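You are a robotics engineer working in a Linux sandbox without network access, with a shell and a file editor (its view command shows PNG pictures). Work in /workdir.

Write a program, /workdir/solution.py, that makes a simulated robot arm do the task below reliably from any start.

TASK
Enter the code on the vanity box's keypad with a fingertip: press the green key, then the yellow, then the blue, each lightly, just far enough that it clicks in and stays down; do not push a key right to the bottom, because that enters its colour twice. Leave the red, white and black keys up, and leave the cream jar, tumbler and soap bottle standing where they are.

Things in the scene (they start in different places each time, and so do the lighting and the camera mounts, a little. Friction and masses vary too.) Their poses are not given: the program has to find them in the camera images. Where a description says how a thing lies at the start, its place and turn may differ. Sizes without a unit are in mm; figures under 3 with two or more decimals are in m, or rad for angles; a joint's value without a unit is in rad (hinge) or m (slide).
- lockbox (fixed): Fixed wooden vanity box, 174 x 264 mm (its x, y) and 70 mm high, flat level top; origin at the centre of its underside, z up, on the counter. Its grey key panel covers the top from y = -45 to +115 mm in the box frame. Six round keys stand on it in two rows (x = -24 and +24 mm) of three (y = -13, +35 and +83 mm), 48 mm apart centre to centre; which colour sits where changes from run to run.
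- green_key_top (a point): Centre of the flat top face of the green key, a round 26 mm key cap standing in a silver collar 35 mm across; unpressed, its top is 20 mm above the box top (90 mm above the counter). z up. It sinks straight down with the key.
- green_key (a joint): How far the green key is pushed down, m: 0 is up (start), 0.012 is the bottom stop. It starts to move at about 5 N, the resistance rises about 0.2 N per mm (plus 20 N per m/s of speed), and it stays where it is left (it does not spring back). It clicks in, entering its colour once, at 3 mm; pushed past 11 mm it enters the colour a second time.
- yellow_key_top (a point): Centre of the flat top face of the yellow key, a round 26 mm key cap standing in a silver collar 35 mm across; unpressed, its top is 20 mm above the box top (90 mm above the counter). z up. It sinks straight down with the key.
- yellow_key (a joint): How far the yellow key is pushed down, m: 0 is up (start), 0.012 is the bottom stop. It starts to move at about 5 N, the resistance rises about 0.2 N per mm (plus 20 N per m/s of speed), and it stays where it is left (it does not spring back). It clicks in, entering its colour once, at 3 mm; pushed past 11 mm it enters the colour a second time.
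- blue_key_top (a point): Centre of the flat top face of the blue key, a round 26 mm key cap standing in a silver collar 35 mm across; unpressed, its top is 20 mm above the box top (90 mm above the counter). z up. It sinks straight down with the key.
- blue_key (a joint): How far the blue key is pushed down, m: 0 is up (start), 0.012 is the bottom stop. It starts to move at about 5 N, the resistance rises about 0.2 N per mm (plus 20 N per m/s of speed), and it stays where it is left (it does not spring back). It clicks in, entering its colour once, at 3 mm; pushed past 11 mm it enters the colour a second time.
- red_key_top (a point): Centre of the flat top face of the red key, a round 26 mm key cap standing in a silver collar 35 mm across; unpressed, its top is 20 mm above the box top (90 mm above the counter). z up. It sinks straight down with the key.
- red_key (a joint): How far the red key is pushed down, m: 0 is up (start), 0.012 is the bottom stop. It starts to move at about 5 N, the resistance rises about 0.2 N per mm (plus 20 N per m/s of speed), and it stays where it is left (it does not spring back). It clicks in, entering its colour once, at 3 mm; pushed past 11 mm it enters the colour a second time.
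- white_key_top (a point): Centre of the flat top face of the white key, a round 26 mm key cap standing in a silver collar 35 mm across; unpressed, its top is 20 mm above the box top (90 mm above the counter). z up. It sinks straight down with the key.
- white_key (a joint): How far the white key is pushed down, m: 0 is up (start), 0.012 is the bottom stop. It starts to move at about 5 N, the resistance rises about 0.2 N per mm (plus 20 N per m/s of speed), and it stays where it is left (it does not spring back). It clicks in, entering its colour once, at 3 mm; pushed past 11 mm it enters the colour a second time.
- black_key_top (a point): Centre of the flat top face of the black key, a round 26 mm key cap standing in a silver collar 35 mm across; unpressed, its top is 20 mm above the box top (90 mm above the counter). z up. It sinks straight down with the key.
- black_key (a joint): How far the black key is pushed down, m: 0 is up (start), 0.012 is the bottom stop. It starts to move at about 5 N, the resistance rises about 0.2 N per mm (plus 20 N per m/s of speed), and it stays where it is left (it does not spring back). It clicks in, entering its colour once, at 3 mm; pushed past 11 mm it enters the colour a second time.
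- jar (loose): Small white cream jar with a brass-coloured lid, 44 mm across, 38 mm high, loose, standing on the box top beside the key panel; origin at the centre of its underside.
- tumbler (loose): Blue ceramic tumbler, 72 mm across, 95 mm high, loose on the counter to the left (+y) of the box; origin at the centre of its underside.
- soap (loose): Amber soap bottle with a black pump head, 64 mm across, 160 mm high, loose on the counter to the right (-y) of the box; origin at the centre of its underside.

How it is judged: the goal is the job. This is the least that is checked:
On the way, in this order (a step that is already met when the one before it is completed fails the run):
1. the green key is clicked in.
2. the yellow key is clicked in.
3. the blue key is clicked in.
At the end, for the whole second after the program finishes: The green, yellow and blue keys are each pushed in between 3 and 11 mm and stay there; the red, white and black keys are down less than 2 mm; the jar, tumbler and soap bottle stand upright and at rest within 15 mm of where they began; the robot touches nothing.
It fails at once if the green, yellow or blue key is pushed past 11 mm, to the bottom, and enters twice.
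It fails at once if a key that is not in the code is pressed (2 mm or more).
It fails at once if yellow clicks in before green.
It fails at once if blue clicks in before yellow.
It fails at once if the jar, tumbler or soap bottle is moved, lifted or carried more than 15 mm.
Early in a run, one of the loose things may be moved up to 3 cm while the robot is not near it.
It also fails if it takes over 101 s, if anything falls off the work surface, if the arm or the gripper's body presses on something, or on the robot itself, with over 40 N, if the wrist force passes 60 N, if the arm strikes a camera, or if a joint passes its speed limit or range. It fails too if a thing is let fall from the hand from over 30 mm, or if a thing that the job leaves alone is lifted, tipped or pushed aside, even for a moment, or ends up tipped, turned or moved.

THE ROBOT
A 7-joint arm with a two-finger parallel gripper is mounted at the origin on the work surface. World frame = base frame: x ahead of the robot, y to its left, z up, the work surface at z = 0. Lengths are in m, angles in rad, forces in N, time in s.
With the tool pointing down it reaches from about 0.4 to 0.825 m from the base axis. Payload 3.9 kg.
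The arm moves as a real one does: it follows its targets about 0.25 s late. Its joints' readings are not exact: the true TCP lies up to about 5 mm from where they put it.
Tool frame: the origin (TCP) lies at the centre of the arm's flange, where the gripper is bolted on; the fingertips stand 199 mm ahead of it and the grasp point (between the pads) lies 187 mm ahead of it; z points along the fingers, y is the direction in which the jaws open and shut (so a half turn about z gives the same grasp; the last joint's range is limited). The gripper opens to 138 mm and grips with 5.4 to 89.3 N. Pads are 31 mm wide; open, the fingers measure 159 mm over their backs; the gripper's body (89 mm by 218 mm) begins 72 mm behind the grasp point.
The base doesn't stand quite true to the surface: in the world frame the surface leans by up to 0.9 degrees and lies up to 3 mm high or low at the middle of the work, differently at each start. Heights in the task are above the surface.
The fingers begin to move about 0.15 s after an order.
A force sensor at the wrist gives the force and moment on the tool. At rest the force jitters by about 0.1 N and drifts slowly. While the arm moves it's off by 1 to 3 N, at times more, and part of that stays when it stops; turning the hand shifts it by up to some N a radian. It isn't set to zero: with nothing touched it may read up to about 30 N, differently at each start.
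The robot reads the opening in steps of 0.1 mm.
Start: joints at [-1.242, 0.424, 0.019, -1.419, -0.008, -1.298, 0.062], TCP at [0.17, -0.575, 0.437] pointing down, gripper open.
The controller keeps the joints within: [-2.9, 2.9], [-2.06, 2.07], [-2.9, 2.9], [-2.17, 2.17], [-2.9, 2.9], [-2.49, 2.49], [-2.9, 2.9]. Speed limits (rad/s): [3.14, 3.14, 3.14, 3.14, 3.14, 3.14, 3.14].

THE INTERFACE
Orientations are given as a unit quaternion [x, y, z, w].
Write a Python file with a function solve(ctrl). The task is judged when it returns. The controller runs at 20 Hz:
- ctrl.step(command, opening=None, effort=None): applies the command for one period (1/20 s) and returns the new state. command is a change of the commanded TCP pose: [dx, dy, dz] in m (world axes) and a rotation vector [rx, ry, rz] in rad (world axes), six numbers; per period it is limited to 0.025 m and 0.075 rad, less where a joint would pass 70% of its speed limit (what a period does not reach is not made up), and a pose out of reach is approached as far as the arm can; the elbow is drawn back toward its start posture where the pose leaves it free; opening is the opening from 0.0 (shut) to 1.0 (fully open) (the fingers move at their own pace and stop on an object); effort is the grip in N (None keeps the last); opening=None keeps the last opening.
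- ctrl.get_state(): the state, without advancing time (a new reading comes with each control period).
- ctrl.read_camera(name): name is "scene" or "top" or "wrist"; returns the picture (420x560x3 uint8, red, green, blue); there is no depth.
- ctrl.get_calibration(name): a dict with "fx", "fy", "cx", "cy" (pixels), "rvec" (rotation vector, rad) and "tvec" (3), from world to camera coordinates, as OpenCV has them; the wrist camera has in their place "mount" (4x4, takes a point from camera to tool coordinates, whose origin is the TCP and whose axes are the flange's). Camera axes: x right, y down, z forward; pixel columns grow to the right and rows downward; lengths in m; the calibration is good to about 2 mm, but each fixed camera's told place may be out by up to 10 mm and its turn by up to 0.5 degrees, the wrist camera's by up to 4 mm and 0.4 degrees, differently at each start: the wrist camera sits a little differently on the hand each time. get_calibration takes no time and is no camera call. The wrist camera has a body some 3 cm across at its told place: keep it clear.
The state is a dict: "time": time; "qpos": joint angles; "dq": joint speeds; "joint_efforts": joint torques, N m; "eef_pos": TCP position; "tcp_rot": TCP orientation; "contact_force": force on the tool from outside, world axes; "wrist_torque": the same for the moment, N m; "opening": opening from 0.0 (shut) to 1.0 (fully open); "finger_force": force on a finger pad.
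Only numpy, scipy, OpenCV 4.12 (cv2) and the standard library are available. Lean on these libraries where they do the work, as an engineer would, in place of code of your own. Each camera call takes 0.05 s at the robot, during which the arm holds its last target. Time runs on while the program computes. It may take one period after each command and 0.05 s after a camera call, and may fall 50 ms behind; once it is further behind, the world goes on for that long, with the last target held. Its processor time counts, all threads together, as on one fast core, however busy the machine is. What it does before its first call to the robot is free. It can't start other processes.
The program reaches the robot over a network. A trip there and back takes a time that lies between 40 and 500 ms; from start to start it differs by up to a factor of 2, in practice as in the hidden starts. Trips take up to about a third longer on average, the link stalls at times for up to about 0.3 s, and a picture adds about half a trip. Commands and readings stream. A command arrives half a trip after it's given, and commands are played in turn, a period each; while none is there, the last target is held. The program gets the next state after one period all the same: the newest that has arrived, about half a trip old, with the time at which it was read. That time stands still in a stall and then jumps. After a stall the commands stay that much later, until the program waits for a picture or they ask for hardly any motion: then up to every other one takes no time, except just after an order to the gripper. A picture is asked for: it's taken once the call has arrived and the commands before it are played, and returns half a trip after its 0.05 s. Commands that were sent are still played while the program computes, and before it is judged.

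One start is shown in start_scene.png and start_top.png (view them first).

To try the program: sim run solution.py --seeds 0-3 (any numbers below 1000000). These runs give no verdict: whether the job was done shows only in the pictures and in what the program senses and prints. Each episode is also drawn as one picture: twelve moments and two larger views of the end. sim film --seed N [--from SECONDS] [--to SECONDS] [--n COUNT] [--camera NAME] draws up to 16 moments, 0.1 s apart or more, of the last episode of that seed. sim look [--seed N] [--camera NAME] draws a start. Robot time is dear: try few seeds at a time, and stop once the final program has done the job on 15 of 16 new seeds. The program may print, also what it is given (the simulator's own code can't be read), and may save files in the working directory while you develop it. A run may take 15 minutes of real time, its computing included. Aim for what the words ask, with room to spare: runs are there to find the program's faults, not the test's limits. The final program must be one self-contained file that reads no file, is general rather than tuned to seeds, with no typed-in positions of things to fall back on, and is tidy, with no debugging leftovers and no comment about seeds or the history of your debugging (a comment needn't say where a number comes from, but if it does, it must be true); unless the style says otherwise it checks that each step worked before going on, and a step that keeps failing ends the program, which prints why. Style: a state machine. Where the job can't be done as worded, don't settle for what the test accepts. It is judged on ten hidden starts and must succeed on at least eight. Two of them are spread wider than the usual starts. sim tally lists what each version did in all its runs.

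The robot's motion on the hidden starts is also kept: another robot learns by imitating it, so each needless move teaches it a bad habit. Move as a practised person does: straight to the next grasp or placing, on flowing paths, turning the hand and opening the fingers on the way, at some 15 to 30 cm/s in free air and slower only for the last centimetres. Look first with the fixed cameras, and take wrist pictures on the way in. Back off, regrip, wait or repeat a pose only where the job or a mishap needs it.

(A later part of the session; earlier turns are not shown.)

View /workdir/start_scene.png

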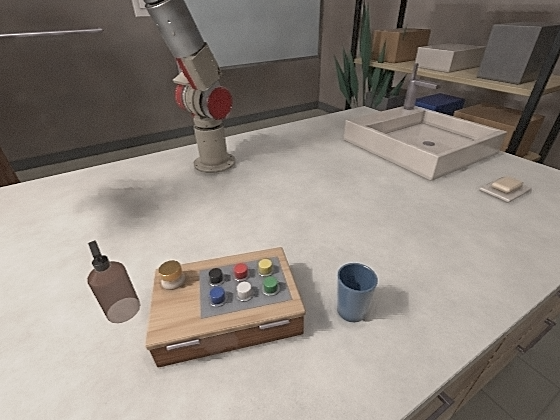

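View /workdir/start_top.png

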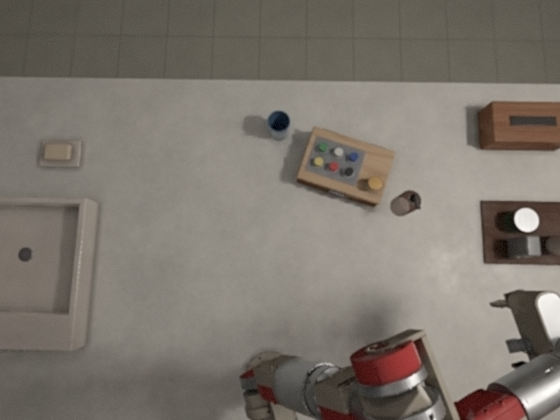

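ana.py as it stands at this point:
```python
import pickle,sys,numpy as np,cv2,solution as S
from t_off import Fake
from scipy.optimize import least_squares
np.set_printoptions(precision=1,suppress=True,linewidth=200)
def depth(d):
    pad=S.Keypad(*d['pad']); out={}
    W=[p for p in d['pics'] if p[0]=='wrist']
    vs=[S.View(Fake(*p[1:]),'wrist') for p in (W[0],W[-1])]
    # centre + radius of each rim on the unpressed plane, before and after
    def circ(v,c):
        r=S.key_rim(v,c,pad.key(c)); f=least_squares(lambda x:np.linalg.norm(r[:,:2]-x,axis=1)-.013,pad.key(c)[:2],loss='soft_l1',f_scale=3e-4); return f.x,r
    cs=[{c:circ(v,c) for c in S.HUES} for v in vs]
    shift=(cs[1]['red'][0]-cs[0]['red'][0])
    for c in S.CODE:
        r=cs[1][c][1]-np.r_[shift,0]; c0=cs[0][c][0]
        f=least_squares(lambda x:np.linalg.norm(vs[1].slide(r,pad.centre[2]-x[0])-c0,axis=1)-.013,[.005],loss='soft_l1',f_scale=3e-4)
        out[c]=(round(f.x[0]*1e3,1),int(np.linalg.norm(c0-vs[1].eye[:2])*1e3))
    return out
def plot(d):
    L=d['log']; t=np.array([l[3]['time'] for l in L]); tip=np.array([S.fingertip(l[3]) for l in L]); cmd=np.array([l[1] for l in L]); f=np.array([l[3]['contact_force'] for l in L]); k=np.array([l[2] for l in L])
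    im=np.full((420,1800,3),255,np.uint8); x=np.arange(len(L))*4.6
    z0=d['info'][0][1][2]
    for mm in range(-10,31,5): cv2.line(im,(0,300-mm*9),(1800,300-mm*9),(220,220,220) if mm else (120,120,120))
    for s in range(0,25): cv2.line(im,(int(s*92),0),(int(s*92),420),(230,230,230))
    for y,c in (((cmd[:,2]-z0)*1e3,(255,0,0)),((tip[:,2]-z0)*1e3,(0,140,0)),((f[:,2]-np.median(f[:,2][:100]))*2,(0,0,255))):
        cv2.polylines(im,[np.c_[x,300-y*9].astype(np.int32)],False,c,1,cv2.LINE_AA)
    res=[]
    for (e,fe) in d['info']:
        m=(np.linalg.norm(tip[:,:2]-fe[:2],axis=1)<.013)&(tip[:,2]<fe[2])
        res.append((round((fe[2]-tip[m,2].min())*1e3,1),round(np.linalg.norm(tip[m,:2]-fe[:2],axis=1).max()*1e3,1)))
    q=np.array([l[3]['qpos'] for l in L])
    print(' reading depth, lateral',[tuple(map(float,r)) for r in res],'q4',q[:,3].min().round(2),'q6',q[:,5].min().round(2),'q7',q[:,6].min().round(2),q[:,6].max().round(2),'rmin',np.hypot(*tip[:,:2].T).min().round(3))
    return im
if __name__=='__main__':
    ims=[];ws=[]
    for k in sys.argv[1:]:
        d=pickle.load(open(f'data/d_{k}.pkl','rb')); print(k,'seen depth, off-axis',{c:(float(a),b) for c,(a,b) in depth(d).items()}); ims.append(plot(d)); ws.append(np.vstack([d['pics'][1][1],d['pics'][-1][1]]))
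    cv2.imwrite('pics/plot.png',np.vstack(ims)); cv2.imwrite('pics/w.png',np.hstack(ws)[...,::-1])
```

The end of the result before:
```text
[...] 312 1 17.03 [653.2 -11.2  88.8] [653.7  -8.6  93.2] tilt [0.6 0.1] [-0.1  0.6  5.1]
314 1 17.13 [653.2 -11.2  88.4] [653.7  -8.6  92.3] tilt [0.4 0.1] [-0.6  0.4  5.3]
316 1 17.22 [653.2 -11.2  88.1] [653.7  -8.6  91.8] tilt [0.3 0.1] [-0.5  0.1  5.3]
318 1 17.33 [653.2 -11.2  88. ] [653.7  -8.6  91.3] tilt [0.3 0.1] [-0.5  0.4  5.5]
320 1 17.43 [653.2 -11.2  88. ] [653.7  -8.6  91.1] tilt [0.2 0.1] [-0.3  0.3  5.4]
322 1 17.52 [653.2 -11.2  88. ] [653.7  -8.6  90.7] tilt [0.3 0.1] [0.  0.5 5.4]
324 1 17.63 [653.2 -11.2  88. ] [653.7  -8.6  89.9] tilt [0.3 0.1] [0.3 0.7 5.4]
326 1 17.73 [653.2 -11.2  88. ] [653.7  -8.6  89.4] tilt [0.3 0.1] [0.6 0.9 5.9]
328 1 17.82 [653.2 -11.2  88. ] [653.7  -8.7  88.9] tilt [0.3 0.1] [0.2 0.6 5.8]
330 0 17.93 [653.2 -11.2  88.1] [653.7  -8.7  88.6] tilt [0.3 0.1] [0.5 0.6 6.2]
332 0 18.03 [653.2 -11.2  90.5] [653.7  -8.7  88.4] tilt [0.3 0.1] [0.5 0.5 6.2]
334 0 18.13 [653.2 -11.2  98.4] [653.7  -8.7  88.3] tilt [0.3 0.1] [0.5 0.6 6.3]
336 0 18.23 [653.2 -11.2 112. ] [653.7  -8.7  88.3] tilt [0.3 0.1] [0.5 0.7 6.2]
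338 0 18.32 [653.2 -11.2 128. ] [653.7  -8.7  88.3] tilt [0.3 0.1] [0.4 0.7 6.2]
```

```bash
cd /workdir; cat > tq.py <<'E'
import pickle,sys,numpy as np,cv2,solution as S
ims=[]
for k in sys.argv[1:]:
    d=pickle.load(open(f'data/d_{k}.pkl','rb')); L=d['log']
    tip=np.array([S.fingertip(l[3]) for l in L]); cmd=np.array([l[1] for l in L]); q=np.array([l[3]['qpos'] for l in L]); x=np.arange(len(L))*4.6
    im=np.full((500,1800,3),255,np.uint8)
    fe=np.array([f for e,f in d['info']]); j=np.argmin(np.linalg.norm(tip[:,None,:2]-fe[None,:,:2],axis=2),1); e=(tip-fe[j])*1e3
    for mm in range(-10,21,5): cv2.line(im,(0,170-mm*8),(1800,170-mm*8),(220,220,220) if mm else (120,120,120))
    for a,c in zip(range(3),((0,0,255),(0,150,0),(0,0,0))): cv2.polylines(im,[np.c_[x,170-np.clip(e[:,a],-12,21)*8].astype(np.int32)],False,c,1,cv2.LINE_AA)
    for a,c in zip((0,2,4),((255,0,0),(255,0,255),(0,160,200))): cv2.polylines(im,[np.c_[x,380-np.clip((q[:,a]-np.median(q[120:,a]))*1200,-110,110)].astype(np.int32)],False,c,1,cv2.LINE_AA)
    ims.append(im)
cv2.imwrite('pics/plot.png',np.vstack(ims))
if len(sys.argv)==4:
    L=pickle.load(open('data/d_1.pkl','rb'))['log']; np.set_printoptions(precision=1,suppress=True,linewidth=200)
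    for i in list(range(74,92,2))+list(range(110,150,2))+list(range(186,212,2)): print(i,L[i][3]['qpos']*1e3,L[i][3]['joint_efforts'])
E
python3 tq.py 0 1 2
```

View /workdir/pics/plot.png

```text
74 [ -244.7   340.4   370.9 -1613.1  -142.3 -1204.   -123.8] [  2.1 -16.2   3.7  18.9  -1.7  -0.7  -0.1]
76 [ -118.9   420.2   326.9 -1513.5  -146.2 -1223.3  -185.8] [  2.2 -18.4  -2.6  19.    0.   -0.5  -0.1]
78 [ -117.6   420.5   324.8 -1513.1  -145.8 -1225.1  -186.4] [  2.8 -18.6  -2.2  19.    0.2  -0.5  -0.2]
80 [ -114.1   420.5   324.9 -1513.1  -144.8 -1225.3  -186.6] [  2.3 -18.5  -2.5  19.2   0.   -0.1  -0.2]
82 [ -112.8   420.5   324.8 -1513.1  -144.8 -1225.3  -186.7] [  3.  -18.4  -2.6  19.5   0.2   0.3  -0.1]
84 [ -111.    420.4   324.9 -1513.1  -144.8 -1225.3  -186.7] [  2.3 -18.4  -2.9  19.5   0.1   0.6  -0.2]
86 [ -110.1   420.5   324.9 -1513.1  -144.8 -1224.6  -186.7] [  2.5 -18.3  -3.1  19.7   0.2   0.6  -0.2]
88 [ -108.7   420.5   322.8 -1513.1  -144.  -1224.   -187.4] [  2.8 -17.   -2.5  19.3   0.3   0.6  -0.2]
90 [ -104.6   421.8   317.2 -1510.4  -142.2 -1225.8  -189.1] [  2.9 -17.9  -2.5  19.    0.1   0.7  -0.1]
110 [  -16.1   638.    239.4 -1394.5  -157.2 -1126.   -176.5] [  2.7 -25.6  -2.9  18.5  -0.4   0.7  -0.1]
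112 [  -10.4   644.3   230.3 -1394.4  -154.7 -1118.6  -179.9] [  2.9 -24.9  -2.9  18.3   0.2   0.7  -0.1]
114 [   -6.1   647.3   223.7 -1394.4  -150.4 -1114.8  -182.8] [  2.6 -24.8  -2.9  18.1   0.2   0.6  -0.1]
116 [   -1.4   650.    216.1 -1394.4  -145.5 -1111.3  -186.2] [  2.7 -24.7  -3.1  17.9   0.1   0.6  -0.1]
118 [    2.8   652.    209.4 -1394.4  -141.2 -1108.6  -189.3] [  2.7 -24.7  -3.   17.7   0.2   0.6  -0.1]
120 [    6.7   653.9   202.9 -1394.4  -137.1 -1106.   -192.3] [  2.7 -24.8  -3.1  17.5   0.1   0.6  -0.1]
122 [    9.6   655.3   198.2 -1394.4  -134.2 -1104.1  -194.4] [  2.9 -24.7  -3.1  17.4   0.2   0.5  -0.2]
124 [   13.9   657.3   191.2 -1394.4  -129.9 -1101.3  -197.7] [  2.8 -24.8  -3.3  16.9   0.2   0.6  -0.2]
126 [   17.7   659.1   185.  -1394.4  -126.  -1098.7  -200.5] [  2.6 -25.   -3.2  16.5   0.2   0.6  -0.2]
128 [   21.    660.6   179.5 -1394.4  -122.6 -1096.8  -203.1] [  2.7 -25.   -3.4  16.6   0.2   0.6  -0.1]
130 [   24.2   661.6   174.4 -1394.4  -119.3 -1095.6  -205.6] [  2.8 -24.9  -3.3  17.1   0.3   0.7  -0.1]
132 [   26.7   662.3   170.9 -1394.4  -116.6 -1095.   -207.6] [  2.8 -24.9  -3.3  17.9   0.2   0.7  -0.1]
134 [   29.9   663.    167.4 -1394.3  -113.  -1094.6  -210.3] [  2.9 -24.9  -3.4  19.5   0.2   0.6  -0. ]
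136 [   32.7   663.6   165.9 -1393.   -110.  -1094.7  -212.5] [  2.8 -24.8  -3.3  18.1   0.2   0.7  -0.1]
138 [   36.2   664.6   163.8 -1392.2  -106.8 -1092.3  -214.6] [  2.  -24.9  -4.2  18.3   0.1   0.5  -0.1]
140 [   39.5   665.5   158.5 -1392.2  -104.9 -1091.5  -216.2] [  2.  -24.8  -3.8  18.1   0.1   0.7  -0.2]
142 [   44.    666.3   150.8 -1391.5  -101.2 -1090.   -219. ] [  2.  -22.3  -4.4  17.6   0.1   0.6  -0.1]
144 [   48.5   667.4   145.2 -1391.5  -100.1 -1088.6  -220.4] [  1.9 -22.1  -3.9  16.9   0.3   0.7  -0.2]
146 [   51.1   669.1   140.4 -1391.5   -96.6 -1086.5  -222.4] [  2.  -22.3  -4.3  16.4   0.1   0.7  -0.1]
148 [   52.6   670.4   137.  -1391.4   -93.1 -1084.9  -224.3] [  1.7 -22.2  -5.3  16.1  -0.2   0.6  -0.1]
186 [  -32.8   700.8    92.5 -1261.8   -68.9 -1177.7  -343.2] [  0.3 -25.7   2.4  18.5  -1.3  -0.6  -0.1]
188 [  -43.4   713.     92.1 -1250.7   -70.  -1178.1  -355.9] [  0.5 -27.    3.2  18.4  -1.3  -0.5  -0.2]
190 [  -50.4   725.7    97.5 -1243.8   -70.3 -1177.5  -366.8] [ -0.2 -27.8   2.9  19.1  -1.4   0.6  -0.2]
192 [  -49.8   732.    101.9 -1241.6   -70.2 -1173.   -371.8] [ -2.3 -27.9   1.2  19.   -1.3   0.7  -0.2]
194 [  -49.1   735.3   101.9 -1241.    -70.1 -1169.4  -374.3] [ -2.2 -27.3  -1.6  18.7  -1.2   0.6  -0.2]
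196 [  -51.    737.5   101.9 -1241.1   -70.  -1166.4  -375.7] [ -1.9 -27.4  -5.   17.8  -0.9   0.5  -0.1]
198 [  -52.2   739.     99.4 -1241.1   -70.2 -1164.   -376.4] [ -0.9 -27.2  -3.8  16.7  -0.5   0.7  -0.1]
200 [  -51.9   740.4    96.9 -1241.    -70.1 -1161.1  -377.1] [  0.1 -27.2  -4.6  14.4  -0.    0.6  -0.1]
202 [  -52.1   741.4    95.  -1241.    -70.1 -1159.3  -377.5] [  1.1 -27.3  -4.1  12.7   0.2   0.6  -0.1]
204 [  -51.9   742.8    92.8 -1241.    -68.1 -1156.5  -378. ] [  3.  -27.3  -4.4   9.3   0.2   0.7  -0.1]
206 [  -51.6   744.1    91.1 -1240.8   -67.1 -1154.7  -378.5] [  3.1 -27.3  -4.2   5.7   0.2   0.7  -0.2]
208 [  -50.5   744.1    89.6 -1241.1   -66.7 -1154.   -379. ] [  3.  -24.3  -3.9   4.2   0.4   0.6  -0.2]
210 [  -49.6   744.6    88.3 -1243.2   -66.2 -1150.3  -379.4] [  3.4 -24.3  -3.6   4.    0.5   0.5  -0.1]
```

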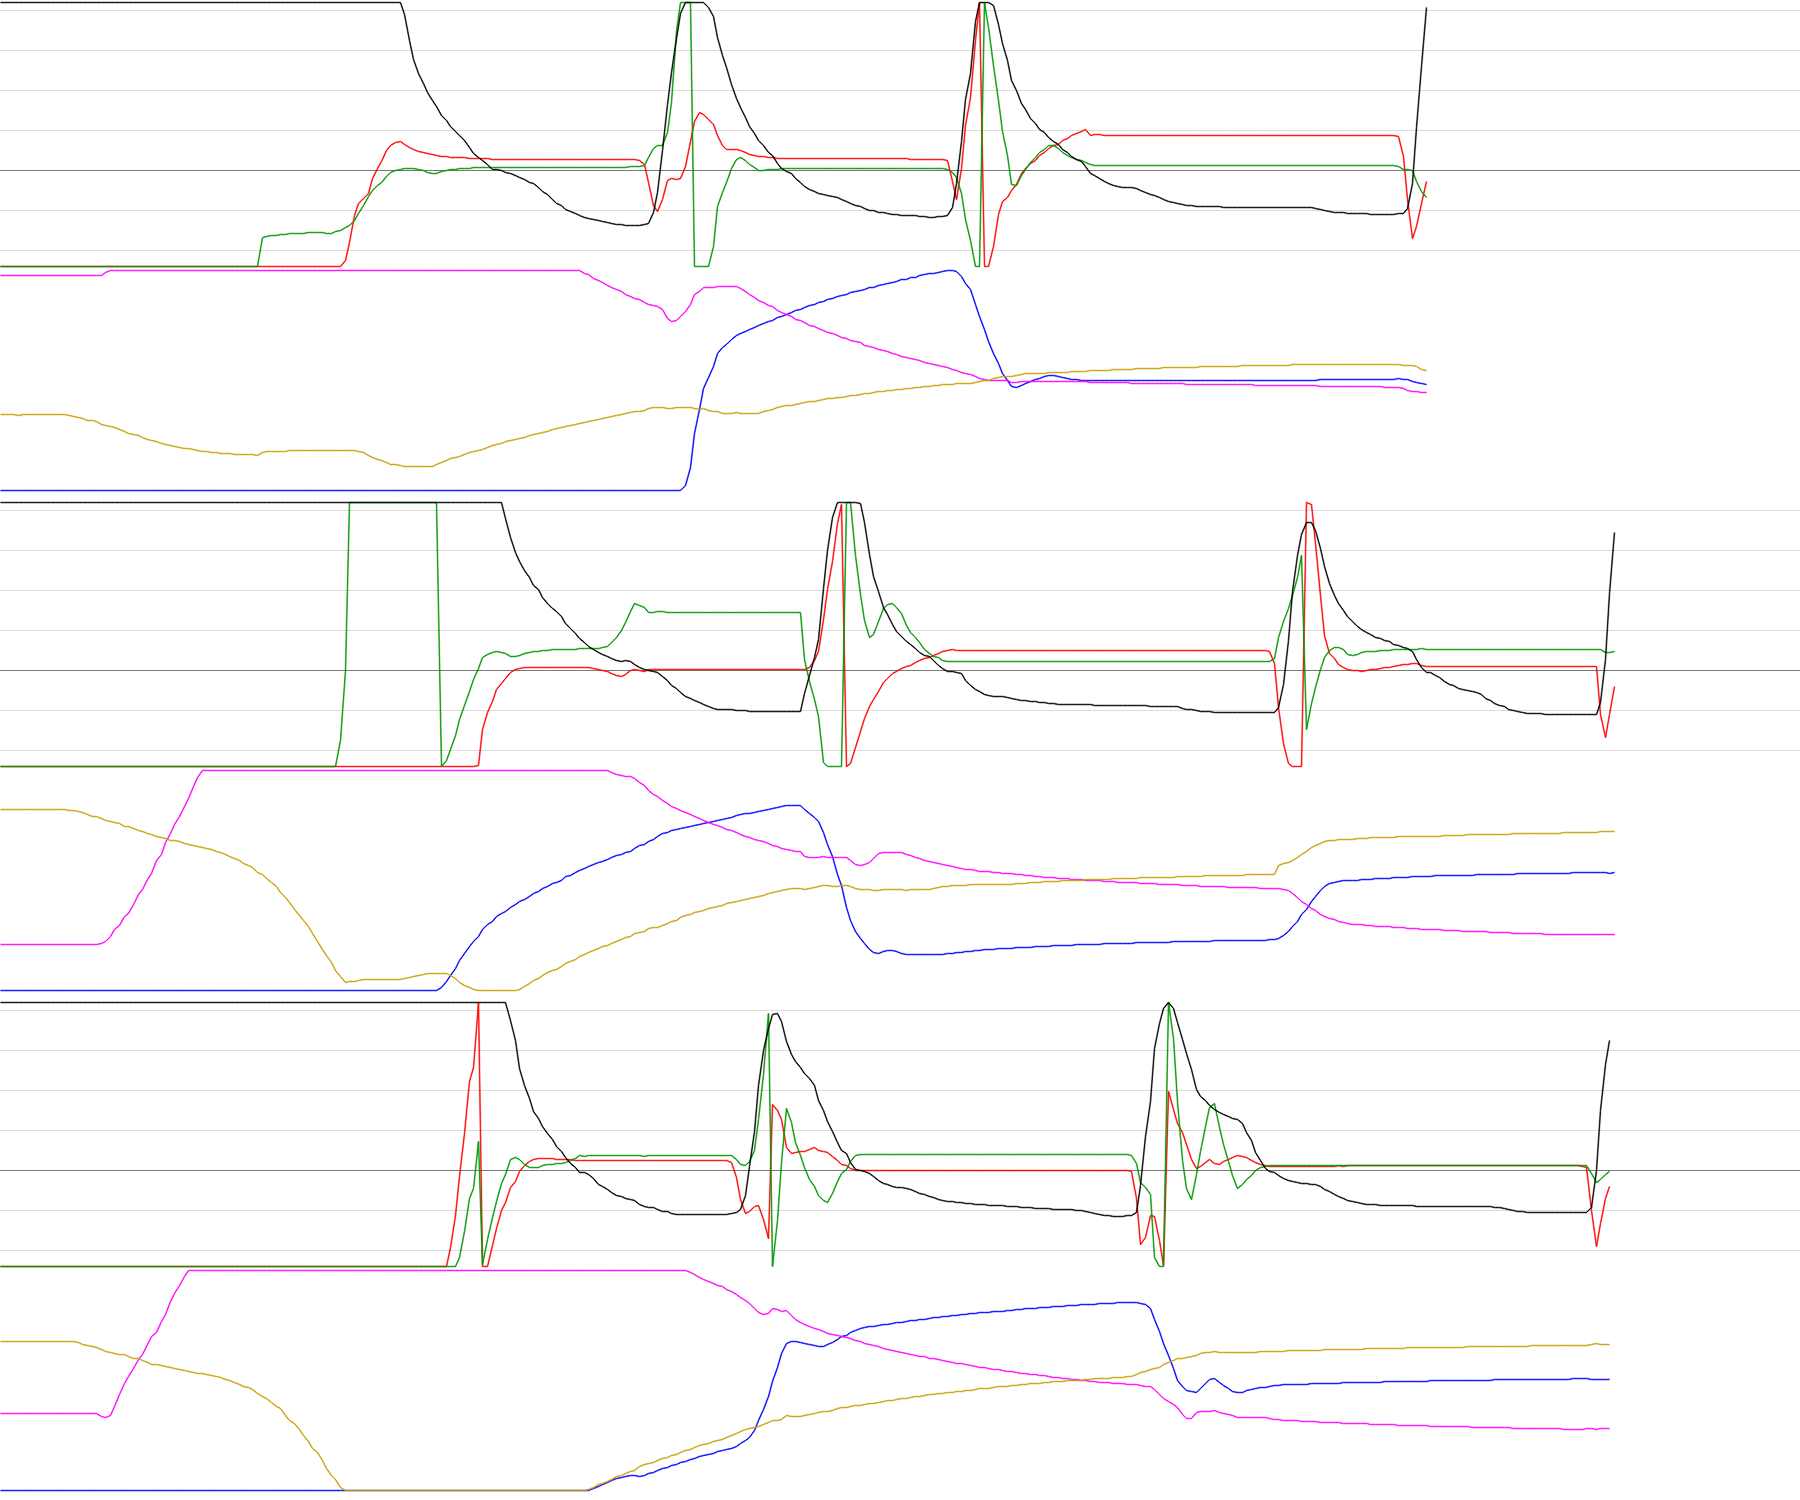

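```bash
cd /workdir; python3 - <<'E'
s=open('ana.py').read()
s=s.replace("""    # centre + radius""","""    def px(p): u=vs[0].projection@np.r_[p,1]; return u[:2]/u[2]
    R=S.turn(pad.yaw); m=np.zeros((420,560),np.uint8)
    def quad(x0,x1,y0,y1): return np.array([px(np.r_[pad.centre[:2]+R@[x,y],pad.centre[2]-.02]) for x,y in((x0,y0),(x0,y1),(x1,y1),(x1,y0))]).astype(np.int32)
    cv2.fillPoly(m,[quad(-.08,.08,-.095,.09)],1); cv2.fillPoly(m,[quad(-.05,.05,-.072,.072)],0); m[240:,215:335]=0; m[:12]=0
    g=[cv2.cvtColor(v.image,cv2.COLOR_RGB2GRAY).astype(np.float32) for v in vs]; g=[cv2.GaussianBlur(x,(0,0),1)-cv2.GaussianBlur(x,(0,0),8) for x in g]
    H=vs[0].projection@np.array([[1,0,0],[0,1,0],[0,0,pad.centre[2]-.02],[0,0,1]])@np.linalg.inv(vs[1].projection@np.array([[1,0,0],[0,1,0],[0,0,pad.centre[2]-.02],[0,0,1]]))
    H=(H/H[2,2]).astype(np.float32)
    for gs in (9,1): cc,H=cv2.findTransformECC(g[1],g[0],H,cv2.MOTION_HOMOGRAPHY,(3,100,1e-6),m,gs)
    vs[1].projection=np.linalg.inv(H)@vs[0].projection; vs[1].eye=vs[0].eye; out['ecc']=(round(cc,2),0)
    # centre + radius""")
open('ana.py','w').write(s)
E
python3 ana.py 0 1 2
```

```text
0 seen depth, off-axis {'ecc': (0.98, 0), 'green': (5.7, 58), 'yellow': (5.4, 117), 'blue': (5.0, 53)}
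 reading depth, lateral [(6.9, 6.0), (5.9, 3.8), (5.5, 8.5)] q4 -2.06 q6 -1.3 q7 -0.24 0.06 rmin 0.427
Traceback (most recent call last):
  File "/workdir/ana.py", line 46, in <module>
    d=pickle.load(open(f'data/d_{k}.pkl','rb')); print(k,'seen depth, off-axis',{c:(float(a),b) for c,(a,b) in depth(d).items()}); ims.append(plot(d)); ws.append(np.vstack([d['pics'][1][1],d['pics'][-1][1]]))
                                                                                                               ~~~~~^^^
  File "/workdir/ana.py", line 16, in depth
    for gs in (9,1): cc,H=cv2.findTransformECC(g[1],g[0],H,cv2.MOTION_HOMOGRAPHY,(3,100,1e-6),m,gs)
                          ~~~~~~~~~~~~~~~~~~~~^^^^^^^^^^^^^^^^^^^^^^^^^^^^^^^^^^^^^^^^^^^^^^^^^^^^^
cv2.error: OpenCV(4.12.0) /io/opencv/modules/video/src/ecc.cpp:589: error: (-7:Iterations do not converge) The algorithm stopped before its convergence. The correlation is going to be minimized. Images may be uncorrelated or non-overlapped in function 'findTransformECC'
```

```bash
cd /workdir; python3 - <<'E'
s=open('ana.py').read()
s=s.replace("""    for gs in (9,1):""","""    sh=px(pad.key('red')); r1=S.find_keypad(vs[1],pad.centre,(.28,.28),.002); u=vs[1].projection@np.r_[r1.key('red'),1]
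    H=np.array([[1,0,sh[0]-u[0]/u[2]],[0,1,sh[1]-u[1]/u[2]],[0,0,1]],np.float32)
    for gs in (9,1):""")
open('ana.py','w').write(s)
E
python3 ana.py 0 1 2
```

```text
0 seen depth, off-axis {'ecc': (0.98, 0), 'green': (5.7, 58), 'yellow': (5.4, 117), 'blue': (5.0, 53)}
 reading depth, lateral [(6.9, 6.0), (5.9, 3.8), (5.5, 8.5)] q4 -2.06 q6 -1.3 q7 -0.24 0.06 rmin 0.427
1 seen depth, off-axis {'ecc': (0.98, 0), 'green': (5.5, 12), 'yellow': (5.6, 108), 'blue': (6.0, 79)}
 reading depth, lateral [(5.2, 7.3), (5.4, 10.9), (5.6, 6.1)] q4 -1.78 q6 -1.29 q7 -0.39 0.07 rmin 0.482
2 seen depth, off-axis {'ecc': (0.99, 0), 'green': (4.5, 15), 'yellow': (6.7, 64), 'blue': (6.7, 53)}
 reading depth, lateral [(5.6, 5.4), (5.8, 9.5), (5.3, 9.7)] q4 -1.8 q6 -1.29 q7 -0.15 0.06 rmin 0.474
```

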